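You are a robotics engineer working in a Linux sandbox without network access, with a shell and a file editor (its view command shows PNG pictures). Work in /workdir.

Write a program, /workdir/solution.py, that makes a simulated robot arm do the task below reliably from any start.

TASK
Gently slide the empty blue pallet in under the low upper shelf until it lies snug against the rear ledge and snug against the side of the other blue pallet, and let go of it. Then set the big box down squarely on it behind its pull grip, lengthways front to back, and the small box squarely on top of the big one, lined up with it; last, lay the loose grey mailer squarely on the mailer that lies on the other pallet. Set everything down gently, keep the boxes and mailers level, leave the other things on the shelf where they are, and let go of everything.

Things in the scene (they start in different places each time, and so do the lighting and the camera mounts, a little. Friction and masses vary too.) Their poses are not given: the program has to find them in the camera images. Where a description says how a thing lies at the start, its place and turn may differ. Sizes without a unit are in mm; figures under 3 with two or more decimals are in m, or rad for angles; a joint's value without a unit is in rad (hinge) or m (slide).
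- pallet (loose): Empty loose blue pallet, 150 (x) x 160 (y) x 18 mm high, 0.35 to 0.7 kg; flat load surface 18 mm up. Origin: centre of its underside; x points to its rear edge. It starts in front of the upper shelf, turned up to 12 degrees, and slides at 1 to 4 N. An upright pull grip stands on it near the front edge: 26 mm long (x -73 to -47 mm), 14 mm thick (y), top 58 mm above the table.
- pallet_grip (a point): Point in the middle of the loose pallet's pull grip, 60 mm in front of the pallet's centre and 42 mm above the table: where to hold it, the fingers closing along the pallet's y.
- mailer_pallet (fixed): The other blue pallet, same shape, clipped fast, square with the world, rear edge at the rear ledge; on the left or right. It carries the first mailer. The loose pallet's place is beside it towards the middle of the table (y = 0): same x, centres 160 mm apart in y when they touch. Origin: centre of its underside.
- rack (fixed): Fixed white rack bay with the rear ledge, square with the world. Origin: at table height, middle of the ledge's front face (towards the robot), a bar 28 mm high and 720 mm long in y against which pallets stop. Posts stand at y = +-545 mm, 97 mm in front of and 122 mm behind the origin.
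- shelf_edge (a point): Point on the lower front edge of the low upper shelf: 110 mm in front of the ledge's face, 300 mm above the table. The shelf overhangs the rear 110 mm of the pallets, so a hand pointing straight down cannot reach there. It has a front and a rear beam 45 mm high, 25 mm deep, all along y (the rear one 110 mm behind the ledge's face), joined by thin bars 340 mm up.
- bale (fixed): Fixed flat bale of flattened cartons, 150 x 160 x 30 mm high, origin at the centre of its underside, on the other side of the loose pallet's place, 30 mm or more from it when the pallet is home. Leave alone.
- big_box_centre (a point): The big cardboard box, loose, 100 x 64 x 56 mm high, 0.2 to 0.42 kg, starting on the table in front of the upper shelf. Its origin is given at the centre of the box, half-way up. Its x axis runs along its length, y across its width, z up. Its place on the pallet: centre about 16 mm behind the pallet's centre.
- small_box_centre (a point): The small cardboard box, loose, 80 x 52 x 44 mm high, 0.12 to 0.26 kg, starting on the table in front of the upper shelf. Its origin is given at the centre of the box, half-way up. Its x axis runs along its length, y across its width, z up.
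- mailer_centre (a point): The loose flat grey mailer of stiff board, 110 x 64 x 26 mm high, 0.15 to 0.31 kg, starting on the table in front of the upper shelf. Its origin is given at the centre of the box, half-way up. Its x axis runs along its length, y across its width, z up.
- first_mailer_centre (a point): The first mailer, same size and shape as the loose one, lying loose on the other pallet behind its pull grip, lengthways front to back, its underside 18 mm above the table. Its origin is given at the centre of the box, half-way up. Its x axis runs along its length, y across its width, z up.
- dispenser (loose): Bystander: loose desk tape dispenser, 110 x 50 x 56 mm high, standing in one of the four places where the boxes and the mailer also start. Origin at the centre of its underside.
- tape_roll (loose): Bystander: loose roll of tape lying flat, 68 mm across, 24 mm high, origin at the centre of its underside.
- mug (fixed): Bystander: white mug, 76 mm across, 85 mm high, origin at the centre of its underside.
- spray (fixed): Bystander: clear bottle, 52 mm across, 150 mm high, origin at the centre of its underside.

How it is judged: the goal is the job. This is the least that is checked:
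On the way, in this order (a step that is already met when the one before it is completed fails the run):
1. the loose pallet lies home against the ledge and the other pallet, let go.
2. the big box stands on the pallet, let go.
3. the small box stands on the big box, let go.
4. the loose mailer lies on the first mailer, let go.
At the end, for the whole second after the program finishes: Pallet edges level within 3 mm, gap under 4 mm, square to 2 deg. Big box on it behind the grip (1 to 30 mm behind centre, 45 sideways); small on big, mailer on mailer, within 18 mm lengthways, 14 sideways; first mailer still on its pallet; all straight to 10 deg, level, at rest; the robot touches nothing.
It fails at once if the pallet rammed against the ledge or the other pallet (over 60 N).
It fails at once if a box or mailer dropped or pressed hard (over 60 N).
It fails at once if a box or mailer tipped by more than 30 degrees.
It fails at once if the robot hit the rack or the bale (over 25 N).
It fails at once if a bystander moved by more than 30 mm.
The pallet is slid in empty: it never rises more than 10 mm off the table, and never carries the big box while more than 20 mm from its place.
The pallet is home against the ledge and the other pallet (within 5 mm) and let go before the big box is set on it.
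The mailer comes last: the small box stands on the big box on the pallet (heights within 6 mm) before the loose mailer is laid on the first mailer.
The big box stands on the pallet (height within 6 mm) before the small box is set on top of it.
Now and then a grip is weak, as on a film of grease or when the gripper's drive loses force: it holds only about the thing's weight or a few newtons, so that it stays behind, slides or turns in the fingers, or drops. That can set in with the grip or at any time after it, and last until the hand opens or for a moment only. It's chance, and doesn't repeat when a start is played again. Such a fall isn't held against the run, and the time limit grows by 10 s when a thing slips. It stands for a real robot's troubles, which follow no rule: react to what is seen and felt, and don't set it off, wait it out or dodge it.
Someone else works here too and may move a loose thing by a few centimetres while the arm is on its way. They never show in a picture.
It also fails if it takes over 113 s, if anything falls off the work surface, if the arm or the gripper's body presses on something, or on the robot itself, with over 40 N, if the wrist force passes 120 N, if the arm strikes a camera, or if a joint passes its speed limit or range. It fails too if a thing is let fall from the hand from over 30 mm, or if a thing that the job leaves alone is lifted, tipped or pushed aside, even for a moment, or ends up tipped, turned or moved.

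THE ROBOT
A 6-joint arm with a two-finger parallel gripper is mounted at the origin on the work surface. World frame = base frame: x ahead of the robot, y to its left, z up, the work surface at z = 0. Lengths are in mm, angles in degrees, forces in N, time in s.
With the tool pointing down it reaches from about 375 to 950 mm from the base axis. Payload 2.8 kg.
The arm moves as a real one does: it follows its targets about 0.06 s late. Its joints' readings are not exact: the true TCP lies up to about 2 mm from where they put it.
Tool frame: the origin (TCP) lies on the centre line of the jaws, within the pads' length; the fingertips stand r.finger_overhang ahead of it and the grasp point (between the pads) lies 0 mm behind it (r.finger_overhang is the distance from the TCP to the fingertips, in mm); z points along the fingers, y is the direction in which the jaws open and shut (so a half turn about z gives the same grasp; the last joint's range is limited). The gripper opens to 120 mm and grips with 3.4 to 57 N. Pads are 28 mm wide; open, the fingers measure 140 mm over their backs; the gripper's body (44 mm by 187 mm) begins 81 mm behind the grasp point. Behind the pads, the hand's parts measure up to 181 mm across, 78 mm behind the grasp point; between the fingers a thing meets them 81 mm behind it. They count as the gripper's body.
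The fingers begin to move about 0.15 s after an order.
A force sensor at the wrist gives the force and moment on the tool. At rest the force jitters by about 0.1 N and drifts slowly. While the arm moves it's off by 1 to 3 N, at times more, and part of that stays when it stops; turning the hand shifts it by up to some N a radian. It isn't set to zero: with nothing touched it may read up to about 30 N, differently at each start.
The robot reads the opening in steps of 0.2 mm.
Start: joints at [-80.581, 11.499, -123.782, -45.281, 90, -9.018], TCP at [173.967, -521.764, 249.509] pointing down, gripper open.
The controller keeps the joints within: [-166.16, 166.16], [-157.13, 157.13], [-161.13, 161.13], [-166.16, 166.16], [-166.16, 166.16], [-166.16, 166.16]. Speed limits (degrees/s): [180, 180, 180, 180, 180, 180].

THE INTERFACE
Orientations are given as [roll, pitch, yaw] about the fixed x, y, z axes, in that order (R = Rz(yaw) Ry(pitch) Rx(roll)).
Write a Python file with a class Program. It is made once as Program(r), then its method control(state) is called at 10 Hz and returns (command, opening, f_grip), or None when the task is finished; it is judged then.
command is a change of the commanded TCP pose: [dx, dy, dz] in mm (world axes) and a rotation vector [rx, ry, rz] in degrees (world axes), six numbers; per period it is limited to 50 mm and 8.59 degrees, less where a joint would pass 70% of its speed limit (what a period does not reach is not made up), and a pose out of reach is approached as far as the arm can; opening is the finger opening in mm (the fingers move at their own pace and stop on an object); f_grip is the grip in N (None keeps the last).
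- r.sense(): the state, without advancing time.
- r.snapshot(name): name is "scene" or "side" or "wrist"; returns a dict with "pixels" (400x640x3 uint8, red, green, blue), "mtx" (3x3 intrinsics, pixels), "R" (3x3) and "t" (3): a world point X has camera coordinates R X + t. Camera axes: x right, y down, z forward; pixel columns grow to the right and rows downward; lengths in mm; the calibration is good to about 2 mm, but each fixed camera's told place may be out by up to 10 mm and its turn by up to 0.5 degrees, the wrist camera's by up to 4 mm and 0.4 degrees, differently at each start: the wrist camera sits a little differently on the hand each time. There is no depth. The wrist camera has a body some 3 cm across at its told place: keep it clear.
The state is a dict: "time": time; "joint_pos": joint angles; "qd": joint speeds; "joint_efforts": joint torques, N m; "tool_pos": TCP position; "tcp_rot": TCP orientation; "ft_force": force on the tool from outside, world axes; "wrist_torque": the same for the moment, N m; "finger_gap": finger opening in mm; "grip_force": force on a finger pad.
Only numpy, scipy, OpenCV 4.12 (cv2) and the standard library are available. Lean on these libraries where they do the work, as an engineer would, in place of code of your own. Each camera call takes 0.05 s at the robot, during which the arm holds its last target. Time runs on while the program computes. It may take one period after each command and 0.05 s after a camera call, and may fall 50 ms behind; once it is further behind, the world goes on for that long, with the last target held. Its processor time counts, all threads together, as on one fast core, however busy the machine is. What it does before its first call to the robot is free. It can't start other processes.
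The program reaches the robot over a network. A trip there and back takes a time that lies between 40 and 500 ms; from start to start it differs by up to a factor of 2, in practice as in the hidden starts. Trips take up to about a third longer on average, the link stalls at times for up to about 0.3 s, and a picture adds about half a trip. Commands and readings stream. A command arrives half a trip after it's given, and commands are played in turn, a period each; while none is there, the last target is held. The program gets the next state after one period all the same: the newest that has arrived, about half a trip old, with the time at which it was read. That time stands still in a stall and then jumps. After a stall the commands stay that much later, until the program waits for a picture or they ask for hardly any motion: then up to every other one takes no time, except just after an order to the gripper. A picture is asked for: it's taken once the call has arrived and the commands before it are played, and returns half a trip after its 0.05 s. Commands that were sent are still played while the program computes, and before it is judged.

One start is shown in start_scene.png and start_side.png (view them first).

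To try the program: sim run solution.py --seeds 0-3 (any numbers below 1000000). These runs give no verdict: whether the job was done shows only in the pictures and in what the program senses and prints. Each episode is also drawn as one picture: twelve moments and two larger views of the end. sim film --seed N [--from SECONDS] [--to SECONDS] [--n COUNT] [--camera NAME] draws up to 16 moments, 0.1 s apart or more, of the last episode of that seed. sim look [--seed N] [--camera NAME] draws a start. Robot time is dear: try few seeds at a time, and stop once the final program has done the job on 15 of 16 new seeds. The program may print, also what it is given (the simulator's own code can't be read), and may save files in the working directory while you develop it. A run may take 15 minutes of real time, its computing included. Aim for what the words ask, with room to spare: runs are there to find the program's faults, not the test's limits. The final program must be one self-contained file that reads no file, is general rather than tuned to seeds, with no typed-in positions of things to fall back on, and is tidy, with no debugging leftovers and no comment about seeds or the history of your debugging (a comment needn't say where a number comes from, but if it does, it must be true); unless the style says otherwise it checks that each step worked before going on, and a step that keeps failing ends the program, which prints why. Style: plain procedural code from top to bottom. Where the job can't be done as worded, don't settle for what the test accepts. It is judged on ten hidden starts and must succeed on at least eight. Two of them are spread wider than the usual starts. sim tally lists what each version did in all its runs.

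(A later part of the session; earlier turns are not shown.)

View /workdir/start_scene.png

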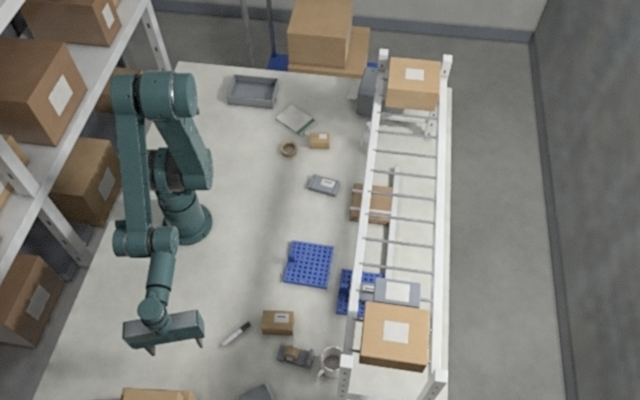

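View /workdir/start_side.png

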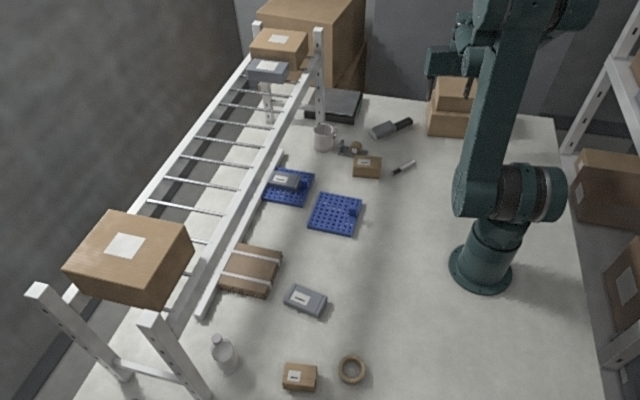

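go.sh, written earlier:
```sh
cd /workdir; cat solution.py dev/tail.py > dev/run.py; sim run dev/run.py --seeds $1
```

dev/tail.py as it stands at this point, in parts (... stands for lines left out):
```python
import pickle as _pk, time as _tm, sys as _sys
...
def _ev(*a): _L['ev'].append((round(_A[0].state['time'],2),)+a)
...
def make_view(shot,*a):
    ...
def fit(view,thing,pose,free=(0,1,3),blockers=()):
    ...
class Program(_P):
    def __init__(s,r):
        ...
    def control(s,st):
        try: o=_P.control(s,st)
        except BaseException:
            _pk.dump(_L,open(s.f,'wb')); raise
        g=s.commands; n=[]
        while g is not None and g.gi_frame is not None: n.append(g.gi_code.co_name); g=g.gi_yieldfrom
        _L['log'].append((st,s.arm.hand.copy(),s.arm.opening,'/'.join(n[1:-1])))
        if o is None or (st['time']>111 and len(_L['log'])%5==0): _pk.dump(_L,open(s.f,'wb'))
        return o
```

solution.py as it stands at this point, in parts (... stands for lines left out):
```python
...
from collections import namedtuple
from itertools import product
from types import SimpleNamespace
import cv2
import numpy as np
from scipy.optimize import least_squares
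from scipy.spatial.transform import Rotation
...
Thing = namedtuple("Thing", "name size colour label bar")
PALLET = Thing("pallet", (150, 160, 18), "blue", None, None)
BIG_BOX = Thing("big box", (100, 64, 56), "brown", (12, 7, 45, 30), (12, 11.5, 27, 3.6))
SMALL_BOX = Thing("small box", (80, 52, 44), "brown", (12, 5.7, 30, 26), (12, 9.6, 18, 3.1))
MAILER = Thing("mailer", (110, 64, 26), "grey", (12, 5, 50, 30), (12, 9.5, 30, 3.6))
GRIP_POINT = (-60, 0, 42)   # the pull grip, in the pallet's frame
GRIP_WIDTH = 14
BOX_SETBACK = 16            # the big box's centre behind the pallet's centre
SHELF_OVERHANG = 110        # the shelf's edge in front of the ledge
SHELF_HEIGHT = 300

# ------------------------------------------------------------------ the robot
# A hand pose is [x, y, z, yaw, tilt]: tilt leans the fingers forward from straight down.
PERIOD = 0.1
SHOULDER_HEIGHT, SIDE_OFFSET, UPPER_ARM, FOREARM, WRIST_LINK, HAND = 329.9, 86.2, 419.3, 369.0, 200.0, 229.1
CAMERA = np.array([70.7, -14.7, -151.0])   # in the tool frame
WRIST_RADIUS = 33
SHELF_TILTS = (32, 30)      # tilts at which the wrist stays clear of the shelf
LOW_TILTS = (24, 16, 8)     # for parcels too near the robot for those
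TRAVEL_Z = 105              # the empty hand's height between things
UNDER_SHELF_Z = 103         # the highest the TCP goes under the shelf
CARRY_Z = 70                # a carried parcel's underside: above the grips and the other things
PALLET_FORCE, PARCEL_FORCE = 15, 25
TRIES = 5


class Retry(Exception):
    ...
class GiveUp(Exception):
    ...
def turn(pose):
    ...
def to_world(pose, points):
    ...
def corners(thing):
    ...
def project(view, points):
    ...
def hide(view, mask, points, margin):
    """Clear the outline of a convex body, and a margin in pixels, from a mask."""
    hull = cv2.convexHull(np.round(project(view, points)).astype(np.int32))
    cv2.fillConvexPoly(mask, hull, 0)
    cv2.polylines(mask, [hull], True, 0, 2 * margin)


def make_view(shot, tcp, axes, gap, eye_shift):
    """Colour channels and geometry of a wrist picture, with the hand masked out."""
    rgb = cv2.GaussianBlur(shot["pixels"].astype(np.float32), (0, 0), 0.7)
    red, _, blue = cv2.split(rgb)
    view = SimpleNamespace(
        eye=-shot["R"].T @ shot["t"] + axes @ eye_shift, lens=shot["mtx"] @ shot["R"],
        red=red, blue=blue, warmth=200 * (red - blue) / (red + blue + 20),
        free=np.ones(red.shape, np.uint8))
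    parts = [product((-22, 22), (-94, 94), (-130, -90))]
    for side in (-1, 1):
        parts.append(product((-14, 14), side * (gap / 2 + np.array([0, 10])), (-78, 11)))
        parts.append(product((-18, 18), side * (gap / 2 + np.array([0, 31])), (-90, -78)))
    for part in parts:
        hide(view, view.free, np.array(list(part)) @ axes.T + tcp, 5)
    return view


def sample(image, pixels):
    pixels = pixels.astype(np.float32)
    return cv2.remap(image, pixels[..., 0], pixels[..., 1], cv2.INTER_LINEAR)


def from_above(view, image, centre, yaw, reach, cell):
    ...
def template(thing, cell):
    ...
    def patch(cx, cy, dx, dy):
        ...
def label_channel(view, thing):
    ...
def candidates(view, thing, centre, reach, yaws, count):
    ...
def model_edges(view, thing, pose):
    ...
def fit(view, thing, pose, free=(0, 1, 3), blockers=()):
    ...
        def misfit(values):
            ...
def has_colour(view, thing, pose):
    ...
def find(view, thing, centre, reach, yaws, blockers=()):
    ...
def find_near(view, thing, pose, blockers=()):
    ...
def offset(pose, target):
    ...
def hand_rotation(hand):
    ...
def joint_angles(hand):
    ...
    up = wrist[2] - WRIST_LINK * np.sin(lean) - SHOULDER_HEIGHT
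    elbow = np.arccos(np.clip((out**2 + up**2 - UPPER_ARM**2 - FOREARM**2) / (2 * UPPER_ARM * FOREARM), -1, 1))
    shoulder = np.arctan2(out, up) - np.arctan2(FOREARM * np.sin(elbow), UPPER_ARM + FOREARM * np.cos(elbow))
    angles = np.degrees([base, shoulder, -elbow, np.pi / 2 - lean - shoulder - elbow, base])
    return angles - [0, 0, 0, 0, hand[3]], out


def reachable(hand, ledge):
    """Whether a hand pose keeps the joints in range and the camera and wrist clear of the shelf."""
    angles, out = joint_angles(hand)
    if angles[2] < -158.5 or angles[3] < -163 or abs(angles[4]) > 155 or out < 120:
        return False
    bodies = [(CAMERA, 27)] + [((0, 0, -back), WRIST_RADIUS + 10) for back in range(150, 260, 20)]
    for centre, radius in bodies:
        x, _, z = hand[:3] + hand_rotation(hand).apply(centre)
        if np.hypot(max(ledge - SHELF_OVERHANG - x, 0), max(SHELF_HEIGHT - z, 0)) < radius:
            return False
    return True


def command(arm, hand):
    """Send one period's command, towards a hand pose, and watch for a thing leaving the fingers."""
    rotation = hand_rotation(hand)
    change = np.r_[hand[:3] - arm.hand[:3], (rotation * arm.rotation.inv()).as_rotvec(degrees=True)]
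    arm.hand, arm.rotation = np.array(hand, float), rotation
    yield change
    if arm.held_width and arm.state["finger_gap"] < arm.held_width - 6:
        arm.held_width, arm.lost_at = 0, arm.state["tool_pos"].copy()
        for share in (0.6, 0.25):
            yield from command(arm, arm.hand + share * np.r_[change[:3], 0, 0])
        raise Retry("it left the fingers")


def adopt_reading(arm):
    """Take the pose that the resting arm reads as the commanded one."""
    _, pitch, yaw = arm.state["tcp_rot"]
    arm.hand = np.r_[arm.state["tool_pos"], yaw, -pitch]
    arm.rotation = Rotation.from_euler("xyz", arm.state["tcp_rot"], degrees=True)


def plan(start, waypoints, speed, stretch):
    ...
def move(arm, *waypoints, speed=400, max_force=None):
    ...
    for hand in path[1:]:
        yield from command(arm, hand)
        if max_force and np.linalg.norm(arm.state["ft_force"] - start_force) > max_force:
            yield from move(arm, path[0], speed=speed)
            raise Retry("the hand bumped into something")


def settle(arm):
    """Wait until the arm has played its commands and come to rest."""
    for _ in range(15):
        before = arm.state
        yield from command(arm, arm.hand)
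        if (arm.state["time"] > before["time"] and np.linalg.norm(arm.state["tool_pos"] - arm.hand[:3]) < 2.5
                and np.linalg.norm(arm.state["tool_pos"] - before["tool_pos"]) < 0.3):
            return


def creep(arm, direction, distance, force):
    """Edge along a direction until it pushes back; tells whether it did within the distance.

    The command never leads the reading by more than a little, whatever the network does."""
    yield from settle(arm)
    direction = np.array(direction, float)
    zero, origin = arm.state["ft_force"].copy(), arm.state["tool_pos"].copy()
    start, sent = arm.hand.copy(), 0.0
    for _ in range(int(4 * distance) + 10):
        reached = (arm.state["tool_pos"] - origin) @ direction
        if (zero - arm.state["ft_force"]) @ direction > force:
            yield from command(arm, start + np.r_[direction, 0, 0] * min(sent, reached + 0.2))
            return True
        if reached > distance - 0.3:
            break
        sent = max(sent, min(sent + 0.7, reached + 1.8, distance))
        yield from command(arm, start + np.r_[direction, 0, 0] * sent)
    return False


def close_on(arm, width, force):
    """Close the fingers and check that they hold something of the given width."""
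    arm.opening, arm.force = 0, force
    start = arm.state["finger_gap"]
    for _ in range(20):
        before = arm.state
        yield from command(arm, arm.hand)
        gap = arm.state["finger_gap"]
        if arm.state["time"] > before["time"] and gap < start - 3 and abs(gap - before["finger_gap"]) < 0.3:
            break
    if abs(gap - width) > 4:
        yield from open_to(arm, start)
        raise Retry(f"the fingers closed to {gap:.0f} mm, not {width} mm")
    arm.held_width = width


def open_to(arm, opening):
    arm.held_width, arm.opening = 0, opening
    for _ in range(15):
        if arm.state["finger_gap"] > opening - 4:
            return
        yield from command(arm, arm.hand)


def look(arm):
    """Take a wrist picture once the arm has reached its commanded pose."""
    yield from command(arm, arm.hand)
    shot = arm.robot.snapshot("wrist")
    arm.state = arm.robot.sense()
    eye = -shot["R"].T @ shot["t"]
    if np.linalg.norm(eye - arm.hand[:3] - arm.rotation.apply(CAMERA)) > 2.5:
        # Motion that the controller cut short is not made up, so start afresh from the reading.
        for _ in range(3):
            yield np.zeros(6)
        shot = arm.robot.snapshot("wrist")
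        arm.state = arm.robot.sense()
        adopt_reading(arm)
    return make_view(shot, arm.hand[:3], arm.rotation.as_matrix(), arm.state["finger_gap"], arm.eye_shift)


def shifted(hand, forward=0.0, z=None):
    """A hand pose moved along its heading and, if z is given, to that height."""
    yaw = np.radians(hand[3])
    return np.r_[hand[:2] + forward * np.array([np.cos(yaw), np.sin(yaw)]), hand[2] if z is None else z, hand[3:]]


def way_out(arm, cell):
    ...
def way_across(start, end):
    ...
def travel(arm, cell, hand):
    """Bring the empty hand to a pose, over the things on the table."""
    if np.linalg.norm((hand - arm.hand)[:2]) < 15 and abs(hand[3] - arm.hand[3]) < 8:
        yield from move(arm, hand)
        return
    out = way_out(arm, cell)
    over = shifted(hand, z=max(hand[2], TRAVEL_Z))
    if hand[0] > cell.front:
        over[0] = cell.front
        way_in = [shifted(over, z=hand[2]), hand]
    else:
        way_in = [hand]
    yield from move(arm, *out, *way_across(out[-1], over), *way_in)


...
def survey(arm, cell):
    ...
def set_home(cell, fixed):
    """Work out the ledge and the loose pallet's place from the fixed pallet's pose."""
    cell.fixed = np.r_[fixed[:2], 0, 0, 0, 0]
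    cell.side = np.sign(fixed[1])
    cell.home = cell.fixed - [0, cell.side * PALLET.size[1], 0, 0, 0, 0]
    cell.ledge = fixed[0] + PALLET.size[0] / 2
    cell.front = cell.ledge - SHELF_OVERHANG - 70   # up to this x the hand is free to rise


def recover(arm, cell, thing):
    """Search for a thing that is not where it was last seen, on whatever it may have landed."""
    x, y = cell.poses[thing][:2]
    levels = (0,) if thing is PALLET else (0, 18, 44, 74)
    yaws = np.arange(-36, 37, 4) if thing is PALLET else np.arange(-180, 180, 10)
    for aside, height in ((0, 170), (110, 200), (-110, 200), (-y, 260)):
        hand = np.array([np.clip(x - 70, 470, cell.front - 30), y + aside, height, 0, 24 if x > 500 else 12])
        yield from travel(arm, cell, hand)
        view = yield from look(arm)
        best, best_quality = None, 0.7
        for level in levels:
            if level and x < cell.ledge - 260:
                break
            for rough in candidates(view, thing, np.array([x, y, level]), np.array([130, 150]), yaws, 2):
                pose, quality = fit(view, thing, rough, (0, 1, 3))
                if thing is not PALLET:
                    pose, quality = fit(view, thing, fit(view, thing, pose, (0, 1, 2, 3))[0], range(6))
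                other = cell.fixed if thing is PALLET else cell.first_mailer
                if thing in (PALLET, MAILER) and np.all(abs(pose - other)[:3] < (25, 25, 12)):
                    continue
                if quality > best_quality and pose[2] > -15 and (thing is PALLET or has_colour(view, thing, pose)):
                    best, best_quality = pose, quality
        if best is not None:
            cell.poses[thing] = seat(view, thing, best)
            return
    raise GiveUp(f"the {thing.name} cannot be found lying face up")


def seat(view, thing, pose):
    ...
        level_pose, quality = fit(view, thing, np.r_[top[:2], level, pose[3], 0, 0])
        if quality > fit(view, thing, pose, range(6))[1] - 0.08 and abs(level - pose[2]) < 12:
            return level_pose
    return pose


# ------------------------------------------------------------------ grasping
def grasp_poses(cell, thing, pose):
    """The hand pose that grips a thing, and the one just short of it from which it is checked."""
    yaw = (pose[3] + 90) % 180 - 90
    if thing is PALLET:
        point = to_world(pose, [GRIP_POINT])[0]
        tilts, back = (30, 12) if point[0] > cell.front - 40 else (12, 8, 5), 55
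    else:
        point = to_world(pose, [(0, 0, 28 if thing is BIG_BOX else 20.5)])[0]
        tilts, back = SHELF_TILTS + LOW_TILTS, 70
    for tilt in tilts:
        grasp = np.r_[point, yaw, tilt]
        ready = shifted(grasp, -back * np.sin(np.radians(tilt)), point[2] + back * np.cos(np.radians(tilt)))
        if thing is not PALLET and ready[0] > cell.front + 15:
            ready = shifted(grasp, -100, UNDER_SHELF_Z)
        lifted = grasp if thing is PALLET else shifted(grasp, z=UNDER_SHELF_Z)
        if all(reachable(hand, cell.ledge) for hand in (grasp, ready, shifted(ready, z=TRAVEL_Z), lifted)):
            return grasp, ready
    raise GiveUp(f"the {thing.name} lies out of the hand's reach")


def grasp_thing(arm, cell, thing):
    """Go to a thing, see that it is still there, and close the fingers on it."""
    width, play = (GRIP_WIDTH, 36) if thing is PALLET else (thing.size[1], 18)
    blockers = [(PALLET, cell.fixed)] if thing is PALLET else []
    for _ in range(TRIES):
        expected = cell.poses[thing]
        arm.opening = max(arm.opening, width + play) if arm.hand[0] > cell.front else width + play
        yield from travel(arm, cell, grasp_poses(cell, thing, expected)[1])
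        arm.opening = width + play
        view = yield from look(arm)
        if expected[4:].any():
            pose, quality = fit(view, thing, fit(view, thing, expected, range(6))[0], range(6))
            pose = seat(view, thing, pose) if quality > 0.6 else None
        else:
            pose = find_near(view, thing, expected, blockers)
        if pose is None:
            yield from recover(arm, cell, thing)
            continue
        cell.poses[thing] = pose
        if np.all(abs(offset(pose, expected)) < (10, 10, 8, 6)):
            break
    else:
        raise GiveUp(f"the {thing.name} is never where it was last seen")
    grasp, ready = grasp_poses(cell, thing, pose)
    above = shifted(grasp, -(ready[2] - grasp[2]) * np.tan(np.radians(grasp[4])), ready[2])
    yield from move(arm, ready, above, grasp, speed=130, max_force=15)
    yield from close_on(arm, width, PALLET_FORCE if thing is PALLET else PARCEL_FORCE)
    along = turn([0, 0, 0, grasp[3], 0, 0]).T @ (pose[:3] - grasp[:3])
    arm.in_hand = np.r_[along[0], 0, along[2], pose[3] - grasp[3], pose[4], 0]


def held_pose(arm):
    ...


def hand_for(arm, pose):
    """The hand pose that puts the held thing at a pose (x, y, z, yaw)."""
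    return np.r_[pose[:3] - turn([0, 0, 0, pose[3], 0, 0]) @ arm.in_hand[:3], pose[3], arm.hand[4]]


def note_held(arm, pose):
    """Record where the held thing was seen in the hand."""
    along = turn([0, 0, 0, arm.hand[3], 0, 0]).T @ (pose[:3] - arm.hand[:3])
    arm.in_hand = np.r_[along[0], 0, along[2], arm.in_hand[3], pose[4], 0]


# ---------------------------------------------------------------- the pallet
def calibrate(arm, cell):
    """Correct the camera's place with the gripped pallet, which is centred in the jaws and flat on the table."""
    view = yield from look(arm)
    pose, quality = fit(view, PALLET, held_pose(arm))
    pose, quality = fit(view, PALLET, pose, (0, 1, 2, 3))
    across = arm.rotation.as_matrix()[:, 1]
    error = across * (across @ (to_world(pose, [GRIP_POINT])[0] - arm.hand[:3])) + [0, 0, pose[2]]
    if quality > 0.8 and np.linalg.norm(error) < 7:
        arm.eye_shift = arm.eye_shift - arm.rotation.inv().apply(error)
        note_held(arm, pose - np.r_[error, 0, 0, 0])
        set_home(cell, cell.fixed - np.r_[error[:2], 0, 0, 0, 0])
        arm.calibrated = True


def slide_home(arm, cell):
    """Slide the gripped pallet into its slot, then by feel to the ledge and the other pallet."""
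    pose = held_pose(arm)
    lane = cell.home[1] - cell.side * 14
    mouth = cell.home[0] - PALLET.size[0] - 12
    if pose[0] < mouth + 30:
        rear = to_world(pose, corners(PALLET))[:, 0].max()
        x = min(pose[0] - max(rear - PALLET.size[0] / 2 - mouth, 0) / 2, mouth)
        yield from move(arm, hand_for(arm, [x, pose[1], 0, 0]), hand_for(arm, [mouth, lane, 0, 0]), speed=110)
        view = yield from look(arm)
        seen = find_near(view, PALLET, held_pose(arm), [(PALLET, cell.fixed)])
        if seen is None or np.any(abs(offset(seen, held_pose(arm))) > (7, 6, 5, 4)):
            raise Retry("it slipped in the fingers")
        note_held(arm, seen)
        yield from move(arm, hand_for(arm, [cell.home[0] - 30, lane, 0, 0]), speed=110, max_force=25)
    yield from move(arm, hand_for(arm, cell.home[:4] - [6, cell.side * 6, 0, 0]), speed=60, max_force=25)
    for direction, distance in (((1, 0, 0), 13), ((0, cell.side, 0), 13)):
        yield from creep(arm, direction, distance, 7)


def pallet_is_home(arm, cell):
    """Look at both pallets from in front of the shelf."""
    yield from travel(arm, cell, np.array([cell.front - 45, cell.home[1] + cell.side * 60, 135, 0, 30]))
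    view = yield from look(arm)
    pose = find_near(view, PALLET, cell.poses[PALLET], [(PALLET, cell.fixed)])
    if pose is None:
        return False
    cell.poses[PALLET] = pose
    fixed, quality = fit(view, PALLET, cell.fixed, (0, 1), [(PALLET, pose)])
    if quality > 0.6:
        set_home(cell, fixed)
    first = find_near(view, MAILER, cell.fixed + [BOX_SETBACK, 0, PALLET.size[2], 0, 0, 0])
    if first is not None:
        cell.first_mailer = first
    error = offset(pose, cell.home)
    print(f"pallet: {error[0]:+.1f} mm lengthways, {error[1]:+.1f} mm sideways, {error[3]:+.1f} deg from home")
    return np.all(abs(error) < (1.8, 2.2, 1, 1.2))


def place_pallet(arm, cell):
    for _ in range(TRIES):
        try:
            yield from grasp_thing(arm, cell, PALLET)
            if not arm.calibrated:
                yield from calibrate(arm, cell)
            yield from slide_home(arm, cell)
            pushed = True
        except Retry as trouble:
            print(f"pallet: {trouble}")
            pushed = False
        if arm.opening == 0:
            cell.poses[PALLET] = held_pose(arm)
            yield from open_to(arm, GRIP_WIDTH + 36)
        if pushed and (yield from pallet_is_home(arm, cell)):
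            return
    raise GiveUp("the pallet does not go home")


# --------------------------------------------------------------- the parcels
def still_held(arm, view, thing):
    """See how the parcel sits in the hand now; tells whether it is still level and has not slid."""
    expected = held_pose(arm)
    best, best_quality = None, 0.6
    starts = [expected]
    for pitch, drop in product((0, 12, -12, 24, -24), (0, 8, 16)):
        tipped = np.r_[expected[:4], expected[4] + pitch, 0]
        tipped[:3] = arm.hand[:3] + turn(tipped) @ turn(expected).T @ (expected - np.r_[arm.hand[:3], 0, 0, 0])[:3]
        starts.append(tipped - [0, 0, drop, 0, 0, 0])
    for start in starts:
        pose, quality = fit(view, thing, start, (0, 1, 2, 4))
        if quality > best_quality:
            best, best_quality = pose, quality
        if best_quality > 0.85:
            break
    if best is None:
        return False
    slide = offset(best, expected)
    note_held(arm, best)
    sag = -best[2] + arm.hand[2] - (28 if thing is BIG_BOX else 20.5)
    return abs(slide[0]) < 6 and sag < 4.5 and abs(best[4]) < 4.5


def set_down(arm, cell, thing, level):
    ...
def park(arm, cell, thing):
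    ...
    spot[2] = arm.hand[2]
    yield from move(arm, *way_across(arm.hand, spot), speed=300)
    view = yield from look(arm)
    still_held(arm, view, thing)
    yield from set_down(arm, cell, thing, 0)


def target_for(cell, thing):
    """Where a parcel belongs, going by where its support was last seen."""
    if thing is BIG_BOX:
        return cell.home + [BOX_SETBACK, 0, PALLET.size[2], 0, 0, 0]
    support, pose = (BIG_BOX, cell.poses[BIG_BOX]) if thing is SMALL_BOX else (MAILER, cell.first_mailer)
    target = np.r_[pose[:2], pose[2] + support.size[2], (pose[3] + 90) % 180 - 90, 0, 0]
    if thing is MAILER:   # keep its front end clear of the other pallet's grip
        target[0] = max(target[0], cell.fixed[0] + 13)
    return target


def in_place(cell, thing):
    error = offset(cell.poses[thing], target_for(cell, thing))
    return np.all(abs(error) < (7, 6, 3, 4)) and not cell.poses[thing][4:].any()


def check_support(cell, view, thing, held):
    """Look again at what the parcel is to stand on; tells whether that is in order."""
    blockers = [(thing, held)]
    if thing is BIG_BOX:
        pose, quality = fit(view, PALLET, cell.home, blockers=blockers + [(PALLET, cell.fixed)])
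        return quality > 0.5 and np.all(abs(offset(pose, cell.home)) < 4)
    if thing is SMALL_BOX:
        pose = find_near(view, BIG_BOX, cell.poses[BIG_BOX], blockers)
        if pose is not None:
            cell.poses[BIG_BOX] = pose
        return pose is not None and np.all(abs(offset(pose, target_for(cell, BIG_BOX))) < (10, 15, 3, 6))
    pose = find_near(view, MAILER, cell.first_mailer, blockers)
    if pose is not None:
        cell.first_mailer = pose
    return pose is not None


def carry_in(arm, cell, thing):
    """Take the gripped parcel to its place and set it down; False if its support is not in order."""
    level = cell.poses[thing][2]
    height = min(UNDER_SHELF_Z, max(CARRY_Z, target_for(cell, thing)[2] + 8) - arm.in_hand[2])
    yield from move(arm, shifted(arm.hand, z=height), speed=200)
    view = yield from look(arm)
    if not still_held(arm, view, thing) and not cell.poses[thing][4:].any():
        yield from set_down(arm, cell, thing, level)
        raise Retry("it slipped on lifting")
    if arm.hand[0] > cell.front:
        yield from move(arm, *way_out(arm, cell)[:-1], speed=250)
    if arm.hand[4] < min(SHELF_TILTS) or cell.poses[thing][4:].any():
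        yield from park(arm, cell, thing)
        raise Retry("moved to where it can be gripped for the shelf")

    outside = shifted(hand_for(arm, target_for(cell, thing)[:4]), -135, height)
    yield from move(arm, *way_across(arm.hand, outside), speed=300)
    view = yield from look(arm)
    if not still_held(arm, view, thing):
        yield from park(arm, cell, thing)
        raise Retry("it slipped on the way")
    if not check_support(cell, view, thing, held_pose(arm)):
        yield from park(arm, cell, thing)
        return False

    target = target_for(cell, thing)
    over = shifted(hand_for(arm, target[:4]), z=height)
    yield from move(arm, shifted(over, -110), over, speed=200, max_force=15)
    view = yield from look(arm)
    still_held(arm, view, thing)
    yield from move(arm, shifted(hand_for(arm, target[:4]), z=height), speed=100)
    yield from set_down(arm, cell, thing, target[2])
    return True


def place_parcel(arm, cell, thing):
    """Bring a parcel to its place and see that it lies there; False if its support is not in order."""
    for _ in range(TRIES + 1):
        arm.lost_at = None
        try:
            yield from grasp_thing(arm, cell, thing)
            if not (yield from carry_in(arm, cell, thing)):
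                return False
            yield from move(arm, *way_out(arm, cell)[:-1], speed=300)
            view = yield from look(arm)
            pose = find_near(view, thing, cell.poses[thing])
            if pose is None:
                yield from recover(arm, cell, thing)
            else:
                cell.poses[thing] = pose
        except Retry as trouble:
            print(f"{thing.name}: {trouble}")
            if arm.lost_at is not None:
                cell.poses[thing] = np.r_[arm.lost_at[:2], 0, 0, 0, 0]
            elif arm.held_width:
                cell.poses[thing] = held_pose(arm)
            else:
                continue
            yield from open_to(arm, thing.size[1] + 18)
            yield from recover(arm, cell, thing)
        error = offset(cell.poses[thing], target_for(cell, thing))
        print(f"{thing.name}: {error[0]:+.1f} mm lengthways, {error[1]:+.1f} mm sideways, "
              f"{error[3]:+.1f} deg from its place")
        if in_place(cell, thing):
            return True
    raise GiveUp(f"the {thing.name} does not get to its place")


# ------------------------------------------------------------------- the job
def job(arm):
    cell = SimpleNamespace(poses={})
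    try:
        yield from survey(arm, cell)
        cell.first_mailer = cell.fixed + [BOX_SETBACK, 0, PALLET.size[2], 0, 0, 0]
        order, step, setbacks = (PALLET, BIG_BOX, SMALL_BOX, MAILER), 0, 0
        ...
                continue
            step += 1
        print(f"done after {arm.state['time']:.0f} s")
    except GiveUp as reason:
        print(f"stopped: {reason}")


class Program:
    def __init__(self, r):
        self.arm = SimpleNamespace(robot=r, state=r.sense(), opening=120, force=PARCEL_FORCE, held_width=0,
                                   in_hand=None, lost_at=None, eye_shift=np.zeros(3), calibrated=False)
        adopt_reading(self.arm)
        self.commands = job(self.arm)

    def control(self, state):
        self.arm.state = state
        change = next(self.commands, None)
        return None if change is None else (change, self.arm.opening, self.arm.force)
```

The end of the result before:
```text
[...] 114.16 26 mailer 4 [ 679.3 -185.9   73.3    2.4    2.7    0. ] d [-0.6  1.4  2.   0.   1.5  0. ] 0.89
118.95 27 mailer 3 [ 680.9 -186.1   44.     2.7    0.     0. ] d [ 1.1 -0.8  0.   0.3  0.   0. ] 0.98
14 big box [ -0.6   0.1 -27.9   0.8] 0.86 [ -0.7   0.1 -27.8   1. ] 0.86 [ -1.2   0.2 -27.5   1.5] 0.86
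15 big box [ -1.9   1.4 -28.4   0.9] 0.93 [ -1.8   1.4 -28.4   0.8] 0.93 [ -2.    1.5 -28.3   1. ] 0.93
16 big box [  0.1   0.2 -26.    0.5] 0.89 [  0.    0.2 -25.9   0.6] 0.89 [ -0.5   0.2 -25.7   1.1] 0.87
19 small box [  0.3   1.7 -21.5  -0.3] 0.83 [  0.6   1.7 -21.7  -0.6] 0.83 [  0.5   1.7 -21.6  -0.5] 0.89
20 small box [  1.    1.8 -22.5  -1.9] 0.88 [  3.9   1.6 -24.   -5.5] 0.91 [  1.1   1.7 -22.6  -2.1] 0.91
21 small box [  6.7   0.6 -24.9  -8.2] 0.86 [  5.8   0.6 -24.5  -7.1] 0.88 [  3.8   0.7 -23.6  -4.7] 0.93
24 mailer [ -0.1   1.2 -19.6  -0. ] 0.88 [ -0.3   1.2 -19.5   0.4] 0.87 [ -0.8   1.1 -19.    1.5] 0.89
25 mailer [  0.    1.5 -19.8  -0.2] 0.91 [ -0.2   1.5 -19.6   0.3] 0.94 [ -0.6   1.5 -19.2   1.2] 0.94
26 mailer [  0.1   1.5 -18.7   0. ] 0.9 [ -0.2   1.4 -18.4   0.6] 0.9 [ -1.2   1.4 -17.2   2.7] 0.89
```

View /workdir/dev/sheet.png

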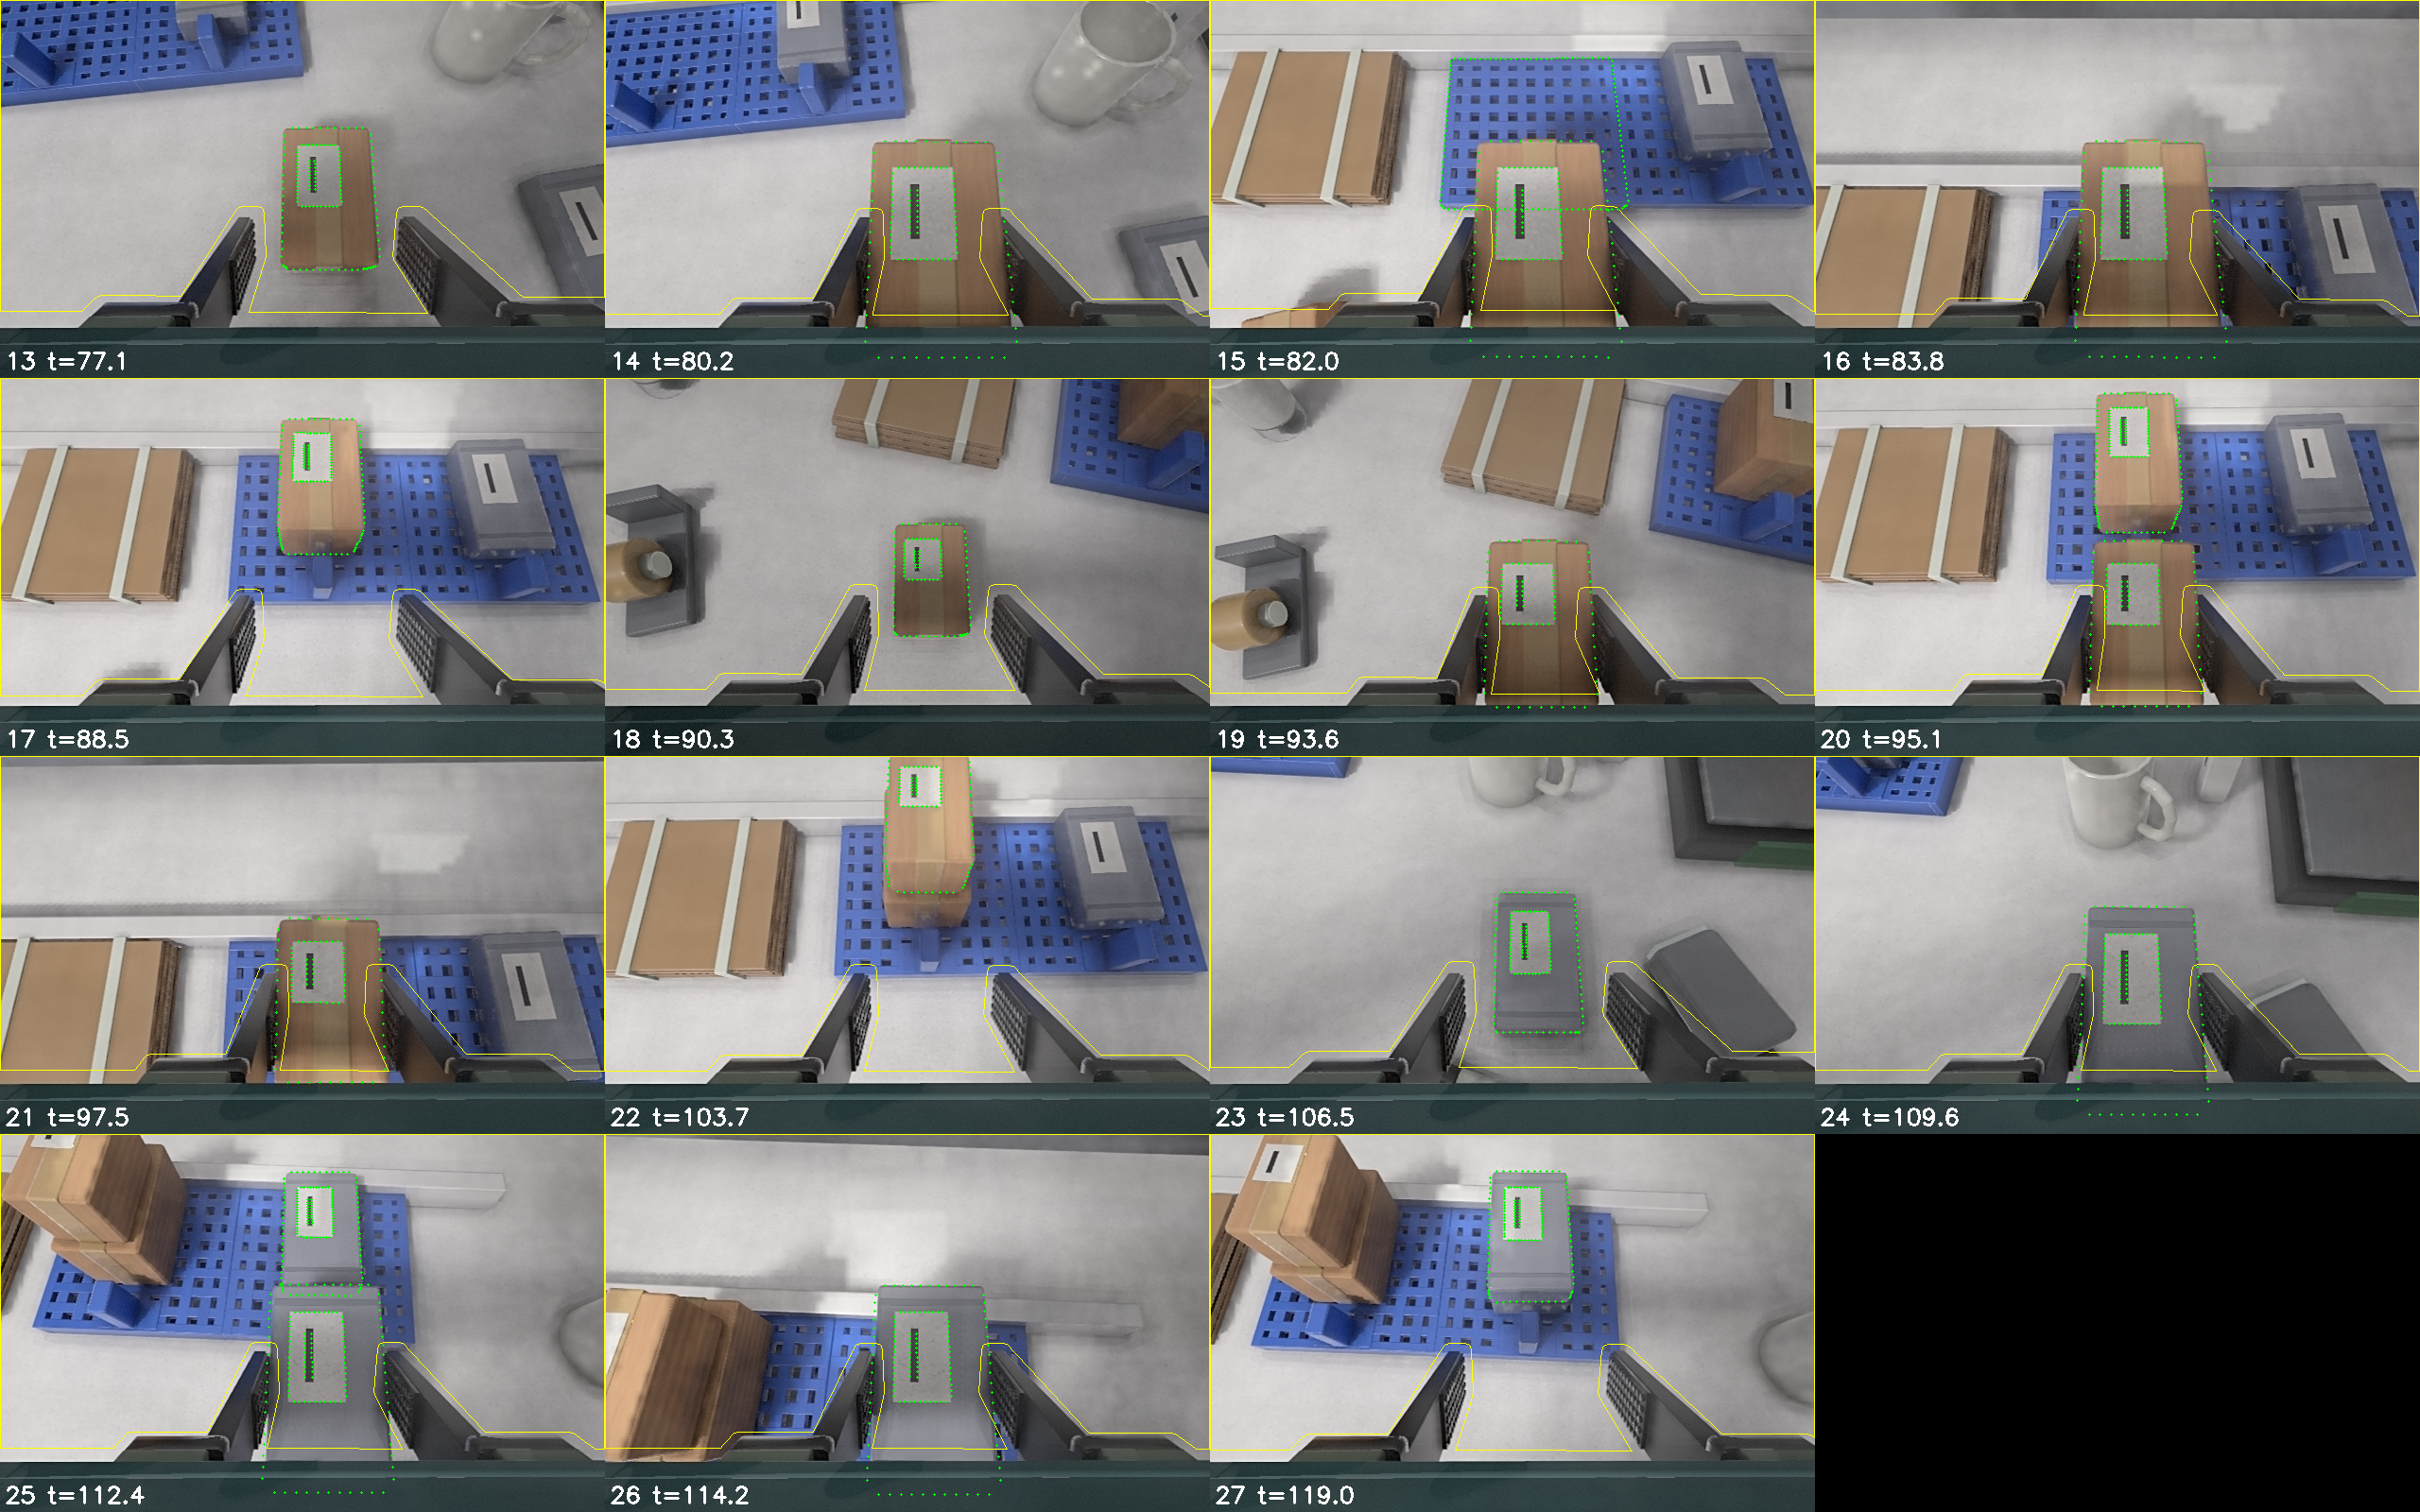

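```bash
cd /workdir; python3 - <<'E'
s=open('solution.py').read()
def sub(a,b,new):
    global s
    i=s.index(a); j=s.index(b,i); s=s[:i]+new+s[j:]
def rep(a,b):
    global s
    assert a in s,a
    s=s.replace(a,b)
rep("PERIOD = 0.1\n","PERIOD = 0.1\nSTART = np.array([173.967, -521.764, 249.509, -71.563, 0])\n")
rep("LOW_TILTS = (24, 16, 8)     # for parcels too near the robot for those\n","LOW_TILTS = (24, 16, 8, 0)  # for parcels too near the robot for those\nPALLET_TILTS = (12, 8, 5, 0)\n")
sub("def make_view","def sample",'''def make_view(shot, mount, gap):
    """Colour channels and geometry of a wrist picture, with the hand masked out."""
    red, _, blue = cv2.split(cv2.GaussianBlur(shot["pixels"].astype(np.float32), (0, 0), 0.7))
    axes = shot["R"].T @ mount.turn
    tcp = -shot["R"].T @ shot["t"] - axes @ mount.place
    view = SimpleNamespace(
        eye=tcp + axes @ (mount.place + mount.correction), lens=shot["mtx"] @ shot["R"], tcp=tcp, axes=axes,
        red=red, blue=blue, warmth=200 * (red - blue) / (red + blue + 20), free=np.ones(red.shape, np.uint8))
    parts = [product((-22, 22), (-94, 94), (-130, -90))]
    for side in (-1, 1):
        parts.append(product((-14, 14), side * (gap / 2 + np.array([3, 10])), (-78, 11)))
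        parts.append(product((-18, 18), side * (gap / 2 + np.array([3, 31])), (-90, -78)))
    for part in parts:
        hide(view, view.free, np.array(list(part)) @ axes.T + tcp, 5)
    return view


def at_commanded_pose(arm, view):
    """The view as if the hand stood exactly where it was sent, for measuring what it holds."""
    change = arm.rotation.as_matrix() @ view.axes.T
    return SimpleNamespace(**{**vars(view), "eye": arm.hand[:3] + change @ (view.eye - view.tcp),
                              "lens": view.lens @ change.T})


''')
sub("def reachable","def command",'''def within_joint_range(hand):
    angles, out = joint_angles(hand)
    return angles[2] > -159 and angles[3] > -163 and abs(angles[4]) < 155 and out > 125


def clears_shelf(cell, hand):
    """Whether the camera and the wrist keep their distance from the shelf at a hand pose."""
    bodies = [(CAMERA, 27)] + [((0, 0, -back), WRIST_RADIUS + 10) for back in range(150, 260, 20)]
    for centre, radius in bodies:
        x, _, z = hand[:3] + hand_rotation(hand).apply(centre)
        if np.hypot(max(cell.ledge - SHELF_OVERHANG - x, 0), max(SHELF_HEIGHT - z, 0)) < radius:
            return False
    return True


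''')
sub("def adopt_reading","def plan","")
sub("def settle","def close_on",'''def settle(arm):
    """Wait until the arm has played its commands and come to rest."""
    for _ in range(15):
        before = arm.state
        yield from command(arm, arm.hand)
        if (arm.state["time"] > before["time"] and np.linalg.norm(arm.state["tool_pos"] - arm.hand[:3]) < 3.5
                and np.linalg.norm(arm.state["tool_pos"] - before["tool_pos"]) < 0.4):
            return


def creep(arm, direction, distance, force, ease):
    """Edge along a direction, for a distance at most, until it pushes back; then ease off.

    The command never leads the reading by more than a few millimetres, whatever the network does."""
    yield from settle(arm)
    direction, start = np.array(direction, float), arm.hand.copy()
    zero, sent = arm.state["ft_force"].copy(), 0.0
    for _ in range(int(2 * distance) + 15):
        reached = (arm.state["tool_pos"] - start[:3]) @ direction
        if (zero - arm.state["ft_force"]) @ direction > force or reached > distance:
            break
        sent = max(sent, min(sent + 0.7, reached + 4.5))
        yield from command(arm, start + np.r_[direction, 0, 0] * sent)
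    yield from command(arm, start + np.r_[direction, 0, 0] * (reached - ease))


''')
sub("def look(","def shifted",'''def look(arm):
    """Take a wrist picture once the arm has reached its commanded pose."""
    yield from command(arm, arm.hand)
    shot = arm.robot.snapshot("wrist")
    arm.state = arm.robot.sense()
    view = make_view(shot, arm.mount, arm.state["finger_gap"])
    if np.linalg.norm(view.tcp - arm.hand[:3]) > 6:
        yield from settle(arm)
        if np.linalg.norm(arm.state["tool_pos"] - arm.hand[:3]) > 4:
            # Motion that the controller cut short is not made up: go on from where the arm is.
            _, pitch, yaw = arm.state["tcp_rot"]
            arm.hand = np.r_[arm.state["tool_pos"], yaw, -pitch]
            arm.rotation = Rotation.from_euler("xyz", arm.state["tcp_rot"], degrees=True)
    return view


''')
rep('''    if hand[0] > cell.front:
        over[0] = cell.front
''','''    while over[0] < cell.front and not within_joint_range(over):
        over[0] += 10
    if hand[0] > cell.front:
        over[0] = cell.front
''')
rep("SHELF_OVERHANG - 70 ","SHELF_OVERHANG - 90 ")
rep("np.clip(x - 70, 470, cell.front - 30), y + aside, height, 0, 24 if x > 500 else 12]","np.clip(x - 70, 470, cell.front - 20), y + aside, height, 0, np.interp(x, (480, 640), (10, 30))]")
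sub("def grasp_poses","def grasp_thing",'''def grasp_height(thing):
    """The TCP's height above a parcel's underside: mid-height, or as low as the fingertips allow."""
    return 28 if thing is BIG_BOX else 20.5


def grasp_poses(cell, thing, pose):
    """The hand pose that grips a thing, and the one just short of it from which it is checked."""
    yaw = (pose[3] + 90) % 180 - 90
    if thing is PALLET:
        point, tilts, back = to_world(pose, [GRIP_POINT])[0], PALLET_TILTS, 45
    else:
        point, tilts, back = to_world(pose, [(0, 0, grasp_height(thing))])[0], SHELF_TILTS + LOW_TILTS, 70
    for tilt in tilts:
        grasp = np.r_[point, yaw, tilt]
        ready = shifted(grasp, -back * np.sin(np.radians(tilt)), point[2] + back * np.cos(np.radians(tilt)))
        if thing is not PALLET and ready[0] > cell.front + 35:
            ready = shifted(grasp, -110, UNDER_SHELF_Z)
        lifted = grasp if thing is PALLET else shifted(grasp, z=UNDER_SHELF_Z)
        if all(within_joint_range(hand) and clears_shelf(cell, hand) for hand in (grasp, ready, lifted)):
            return grasp, ready
    raise GiveUp(f"the {thing.name} lies out of the hand's reach")


''')
sub("def note_held","def pallet_is_home",'''def note_held(arm, pose):
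    """Record where the held thing was seen in the hand."""
    along = turn([0, 0, 0, arm.hand[3], 0, 0]).T @ (pose[:3] - arm.hand[:3])
    arm.in_hand = np.r_[along[0], 0, along[2], arm.in_hand[3], pose[4], 0]


# ---------------------------------------------------------------- the pallet
def calibrate(arm, cell):
    """Correct the camera's place with the gripped pallet, which is centred in the jaws and flat on the table."""
    view = at_commanded_pose(arm, (yield from look(arm)))
    pose, quality = fit(view, PALLET, fit(view, PALLET, held_pose(arm))[0], (0, 1, 2, 3))
    across = arm.rotation.as_matrix()[:, 1]
    error = across * (across @ (to_world(pose, [GRIP_POINT])[0] - arm.hand[:3])) + [0, 0, pose[2]]
    if quality > 0.8 and np.linalg.norm(error) < 7:
        arm.mount.correction = -arm.rotation.inv().apply(error)
        note_held(arm, pose - np.r_[error, 0, 0, 0])
        set_home(cell, cell.fixed - np.r_[error[:2], 0, 0, 0, 0])


def slide_home(arm, cell):
    """Slide the gripped pallet into its slot, then by feel to the other pallet and the ledge."""
    pose = held_pose(arm)
    lane = cell.home[1] - cell.side * 14
    mouth = cell.home[0] - PALLET.size[0] - 12   # where it passes in front of the other pallet and the bale
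    if pose[0] < mouth + 60:
        rear = to_world(pose, corners(PALLET))[:, 0].max()
        clear = pose[:4] - [max(rear - PALLET.size[0] / 2 - mouth, 0), 0, 0, 0]
        yield from move(arm, hand_for(arm, clear), hand_for(arm, [mouth, lane, 0, 0]), speed=110, max_force=25)
        view = at_commanded_pose(arm, (yield from look(arm)))
        seen = find_near(view, PALLET, held_pose(arm), [(PALLET, cell.fixed)])
        if seen is None or np.any(abs(offset(seen, held_pose(arm))) > (7, 6, 5, 4)):
            raise Retry("it slipped in the fingers")
        note_held(arm, seen)
        if not clears_shelf(cell, hand_for(arm, cell.home[:4]) + [0, 0, 60, 0, 0]):
            raise Retry("moved to where it can be gripped for the shelf")
        yield from move(arm, hand_for(arm, [cell.home[0] - 25, lane, 0, 0]), speed=110, max_force=25)
    yield from move(arm, hand_for(arm, cell.home[:4] - [5, cell.side * 4.5, 0, 0]), speed=60, max_force=25)
    sideways = (0, cell.side, 0)
    yield from creep(arm, sideways, 11, 5, ease=1.5)
    yield from creep(arm, (1, 0, 0), 12, 7, ease=1.5)
    yield from creep(arm, sideways, 4, 6, ease=0)


''')
rep("cell.front - 45, cell.home","cell.front - 25, cell.home")
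rep("if not arm.calibrated:","if not arm.mount.correction.any():")
sub("def still_held","def target_for",'''def label_pixels(view, thing, pose):
    x, y, length, width = thing.label
    return project(view, to_world(pose, list(product((x - length / 2, x + length / 2),
                                                     (y - width / 2, y + width / 2), [thing.size[2]]))))


def see_grip(arm, thing):
    """Note how the parcel sits in the closed hand before it is lifted."""
    view = at_commanded_pose(arm, (yield from look(arm)))
    pose, quality = fit(view, thing, held_pose(arm))
    if quality > 0.6:
        note_held(arm, pose)
    arm.label_at = label_pixels(view, thing, fit(view, thing, pose, (0, 1, 2, 3, 4))[0])
    arm.grip_known = True


def still_held(arm, view, thing):
    """See how the parcel sits in the hand now; tells whether it is still level and has not slid."""
    view, expected = at_commanded_pose(arm, view), held_pose(arm)
    best, best_quality = None, 0.6
    for pitch, drop in product((0, 10, -10, 20, -20, 30, -30), (0, 7, 14)):
        start = np.r_[expected[:4], expected[4] + pitch, 0]
        start[:3] = arm.hand[:3] + turn(start) @ turn(expected).T @ (expected[:3] - arm.hand[:3]) - [0, 0, drop]
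        pose, quality = fit(view, thing, start, (0, 1, 2, 3, 4))
        if quality > best_quality:
            best, best_quality = pose, quality
        if best_quality > 0.8:
            break
    arm.grip_known = best is not None
    if best is None:
        return False
    pixels = label_pixels(view, thing, best)
    if abs(pixels - arm.label_at).max() > 2:
        note_held(arm, best)
        arm.label_at = pixels
    return abs(arm.in_hand[0]) < 7 and -arm.in_hand[2] < grasp_height(thing) + 4 and abs(arm.in_hand[4]) < 4.5


def set_down(arm, cell, thing, level):
    """Lower the parcel by feel onto a surface at the given height, and let go."""
    touch = arm.hand[2] - to_world(held_pose(arm), corners(thing))[:, 2].min() + level
    floor = level + 18   # any lower and the fingertips would meet the surface
    doubt = 3.5 + 0.3 * abs(arm.in_hand[4]) if arm.grip_known else 30
    yield from move(arm, shifted(arm.hand, z=min(arm.hand[2], max(touch, floor) + doubt)), speed=130, max_force=12)
    yield from creep(arm, (0, 0, -1), max(arm.hand[2] - floor, 1), 4, ease=0)
    cell.poses[thing] = np.r_[held_pose(arm)[:2], level, held_pose(arm)[3], 0, 0]
    yield from open_to(arm, thing.size[1] + 18)


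def park(arm, cell, thing):
    """Set the parcel down, square, in the lane that the pallet has left free."""
    spot = shifted(hand_for(arm, [cell.home[0] - PALLET.size[0] - 5, cell.home[1], 0, 0]), z=UNDER_SHELF_Z)
    out = way_out(arm, cell)[:-1] or [shifted(arm.hand, z=UNDER_SHELF_Z)]
    yield from move(arm, *out, *way_across(out[-1], spot), speed=300)
    still_held(arm, (yield from look(arm)), thing)
    yield from set_down(arm, cell, thing, 0)


''')
sub("def carry_in","# ------------------------------------------------------------------- the job",'''def carry_in(arm, cell, thing):
    """Take the gripped parcel to its place and set it down; False if its support is not in order."""
    leaning = cell.poses[thing][4:].any()
    height = min(UNDER_SHELF_Z, max(CARRY_Z, target_for(cell, thing)[2] + 8) + grasp_height(thing))
    yield from see_grip(arm, thing)
    yield from move(arm, shifted(arm.hand, z=height), speed=200)
    if not still_held(arm, (yield from look(arm)), thing) and not leaning:
        yield from set_down(arm, cell, thing, cell.poses[thing][2])
        raise Retry("it slipped on lifting")
    if leaning or arm.hand[4] < min(SHELF_TILTS):
        raise Retry("it needs another grip to go under the shelf")

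    out = way_out(arm, cell)[:-1]
    outside = shifted(hand_for(arm, target_for(cell, thing)[:4]), -140, height)
    yield from move(arm, *out, *way_across(out[-1] if out else arm.hand, outside), speed=300)
    view = yield from look(arm)
    if not still_held(arm, view, thing):
        raise Retry("it slipped on the way")
    if not check_support(cell, view, thing, held_pose(arm)):
        yield from park(arm, cell, thing)
        return False

    target = target_for(cell, thing)
    over = shifted(hand_for(arm, target[:4]), z=height)
    yield from move(arm, shifted(over, -115), over, speed=200, max_force=15)
    still_held(arm, (yield from look(arm)), thing)
    corrected = shifted(hand_for(arm, target[:4]), z=height)
    if np.linalg.norm(corrected - over) > 1:
        yield from move(arm, corrected, speed=100)
    yield from set_down(arm, cell, thing, target[2])
    return True


def place_parcel(arm, cell, thing):
    """Bring a parcel to its place and see that it lies there; False if its support is not in order."""
    for _ in range(TRIES + 1):
        arm.lost_at, pose = None, None
        try:
            if arm.held_width:
                yield from park(arm, cell, thing)
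            yield from grasp_thing(arm, cell, thing)
            if not (yield from carry_in(arm, cell, thing)):
                return False
            yield from move(arm, *way_out(arm, cell)[:-1], speed=300)
            pose = find_near((yield from look(arm)), thing, cell.poses[thing])
        except Retry as trouble:
            print(f"{thing.name}: {trouble}")
            if arm.lost_at is None:
                continue
            cell.poses[thing] = np.r_[arm.lost_at[:2], 0, 0, 0, 0]
            yield from open_to(arm, thing.size[1] + 18)
        if pose is None:
            yield from recover(arm, cell, thing)
        else:
            cell.poses[thing] = pose
        error = offset(cell.poses[thing], target_for(cell, thing))
        print(f"{thing.name}: {error[0]:+.1f} mm lengthways, {error[1]:+.1f} mm sideways, "
              f"{error[3]:+.1f} deg from its place")
        if np.all(abs(error) < (7, 6, 3, 4)) and not cell.poses[thing][4:].any():
            return True
    raise GiveUp(f"the {thing.name} does not get to its place")


''')
sub("def in_place","def check_support","")
sub("class Program","    def control",'''class Program:
    def __init__(self, r):
        shot, state = r.snapshot("wrist"), r.sense()
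        axes = Rotation.from_euler("xyz", state["tcp_rot"], degrees=True).as_matrix()
        mount = SimpleNamespace(place=axes.T @ (-shot["R"].T @ shot["t"] - state["tool_pos"]),
                                turn=shot["R"] @ axes, correction=np.zeros(3))
        self.arm = SimpleNamespace(
            robot=r, state=state, mount=mount, hand=START, rotation=hand_rotation(START), opening=120,
            force=PARCEL_FORCE, held_width=0, in_hand=None, label_at=None, grip_known=False, lost_at=None)
        self.commands = job(self.arm)

''')
open('solution.py','w').write(s)
t=open('dev/tail.py').read().replace("shot,a));","shot,__import__('copy').deepcopy(a)));")
t=t.replace("        if o is None or","""        if o is None:
            q=np.array([l[0]['joint_pos'] for l in _L['log']]); print('minJ3 %.1f minJ4 %.1f corr'%(q[:,2].min(),q[:,3].min()),s.arm.mount.correction)
        if o is None or""")
open('dev/tail.py','w').write(t)
E
bash dev/go.sh 2-5
```

```text
seed 2: ran (75.78 s, 0.98 s of it while the program computed)
  peaks (forces smoothed over 0.04 s; joint_speed as a share of its limit): {'wrist_N': 29.45, 'joint_speed': 0.56}; upsets: ['pallet was moved 19 mm at 7.2 s']
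  printed:
    dev/log_2170459.pkl
    pallet: -1.5 mm lengthways, +2.3 mm sideways, -0.3 deg from home
    pallet: -2.6 mm lengthways, +2.3 mm sideways, -0.3 deg from home
    pallet: -2.4 mm lengthways, +2.3 mm sideways, -0.3 deg from home
    pallet: -2.5 mm lengthways, +2.4 mm sideways, -0.3 deg from home
    pallet: -2.5 mm lengthways, +2.4 mm sideways, -0.2 deg from home
    stopped: the pallet does not go home
    minJ3 -156.6 minJ4 -137.4 corr [ 0.4 -1.5 -2. ]
seed 3: ran (77.32 s, 1.16 s of it while the program computed)
  peaks (forces smoothed over 0.04 s; joint_speed as a share of its limit): {'wrist_N': 27.01, 'joint_speed': 0.6}; upsets: ['pallet was moved 25 mm at 3.7 s']
  printed:
    dev/log_2170461.pkl
    pallet: -0.6 mm lengthways, +0.7 mm sideways, -0.1 deg from home
    big box: it needs another grip to go under the shelf
    big box: +0.3 mm lengthways, -0.9 mm sideways, -0.5 deg from its place
    small box: +0.6 mm lengthways, -0.2 mm sideways, +0.5 deg from its place
    mailer: +0.7 mm lengthways, +0.5 mm sideways, +0.5 deg from its place
    done after 76 s
    minJ3 -158.2 minJ4 -160.0 corr [-0.1 -0.4  0.6]
seed 4: ran (69.25 s, 0.68 s of it while the program computed)
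  peaks (forces smoothed over 0.04 s; joint_speed as a share of its limit): {'wrist_N': 28.54, 'joint_speed': 0.51}
  printed:
    dev/log_2170464.pkl
    pallet: -0.5 mm lengthways, -0.5 mm sideways, -0.0 deg from home
    big box: +1.1 mm lengthways, -1.0 mm sideways, -0.4 deg from its place
    small box: +1.9 mm lengthways, +0.5 mm sideways, -0.3 deg from its place
    mailer: +0.7 mm lengthways, +0.6 mm sideways, +0.4 deg from its place
    done after 68 s
    minJ3 -154.5 minJ4 -144.5 corr [ 1.  -0.5 -4.5]
seed 5: ran (70.83 s, 1.02 s of it while the program computed)
  peaks (forces smoothed over 0.04 s; joint_speed as a share of its limit): {'wrist_N': 31.35, 'joint_speed': 0.5}
  printed:
    dev/log_2170462.pkl
    pallet: -5.4 mm lengthways, +0.5 mm sideways, -0.0 deg from home
    pallet: -4.9 mm lengthways, +0.6 mm sideways, -0.0 deg from home
    pallet: -4.7 mm lengthways, +0.4 mm sideways, -0.2 deg from home
    pallet: -4.6 mm lengthways, +0.4 mm sideways, -0.1 deg from home
    pallet: -4.8 mm lengthways, +0.4 mm sideways, -0.2 deg from home
    stopped: the pallet does not go home
    minJ3 -155.0 minJ4 -131.5 corr [ 0.5 -1.6 -2.3]
seed 2 drawn, picture: /workdir/pics/film_13_2.png
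seed 3 drawn, picture: /workdir/pics/film_13_3.png
seed 4 drawn, picture: /workdir/pics/film_13_4.png
seed 5 drawn, picture: /workdir/pics/film_13_5.png
4 run
```

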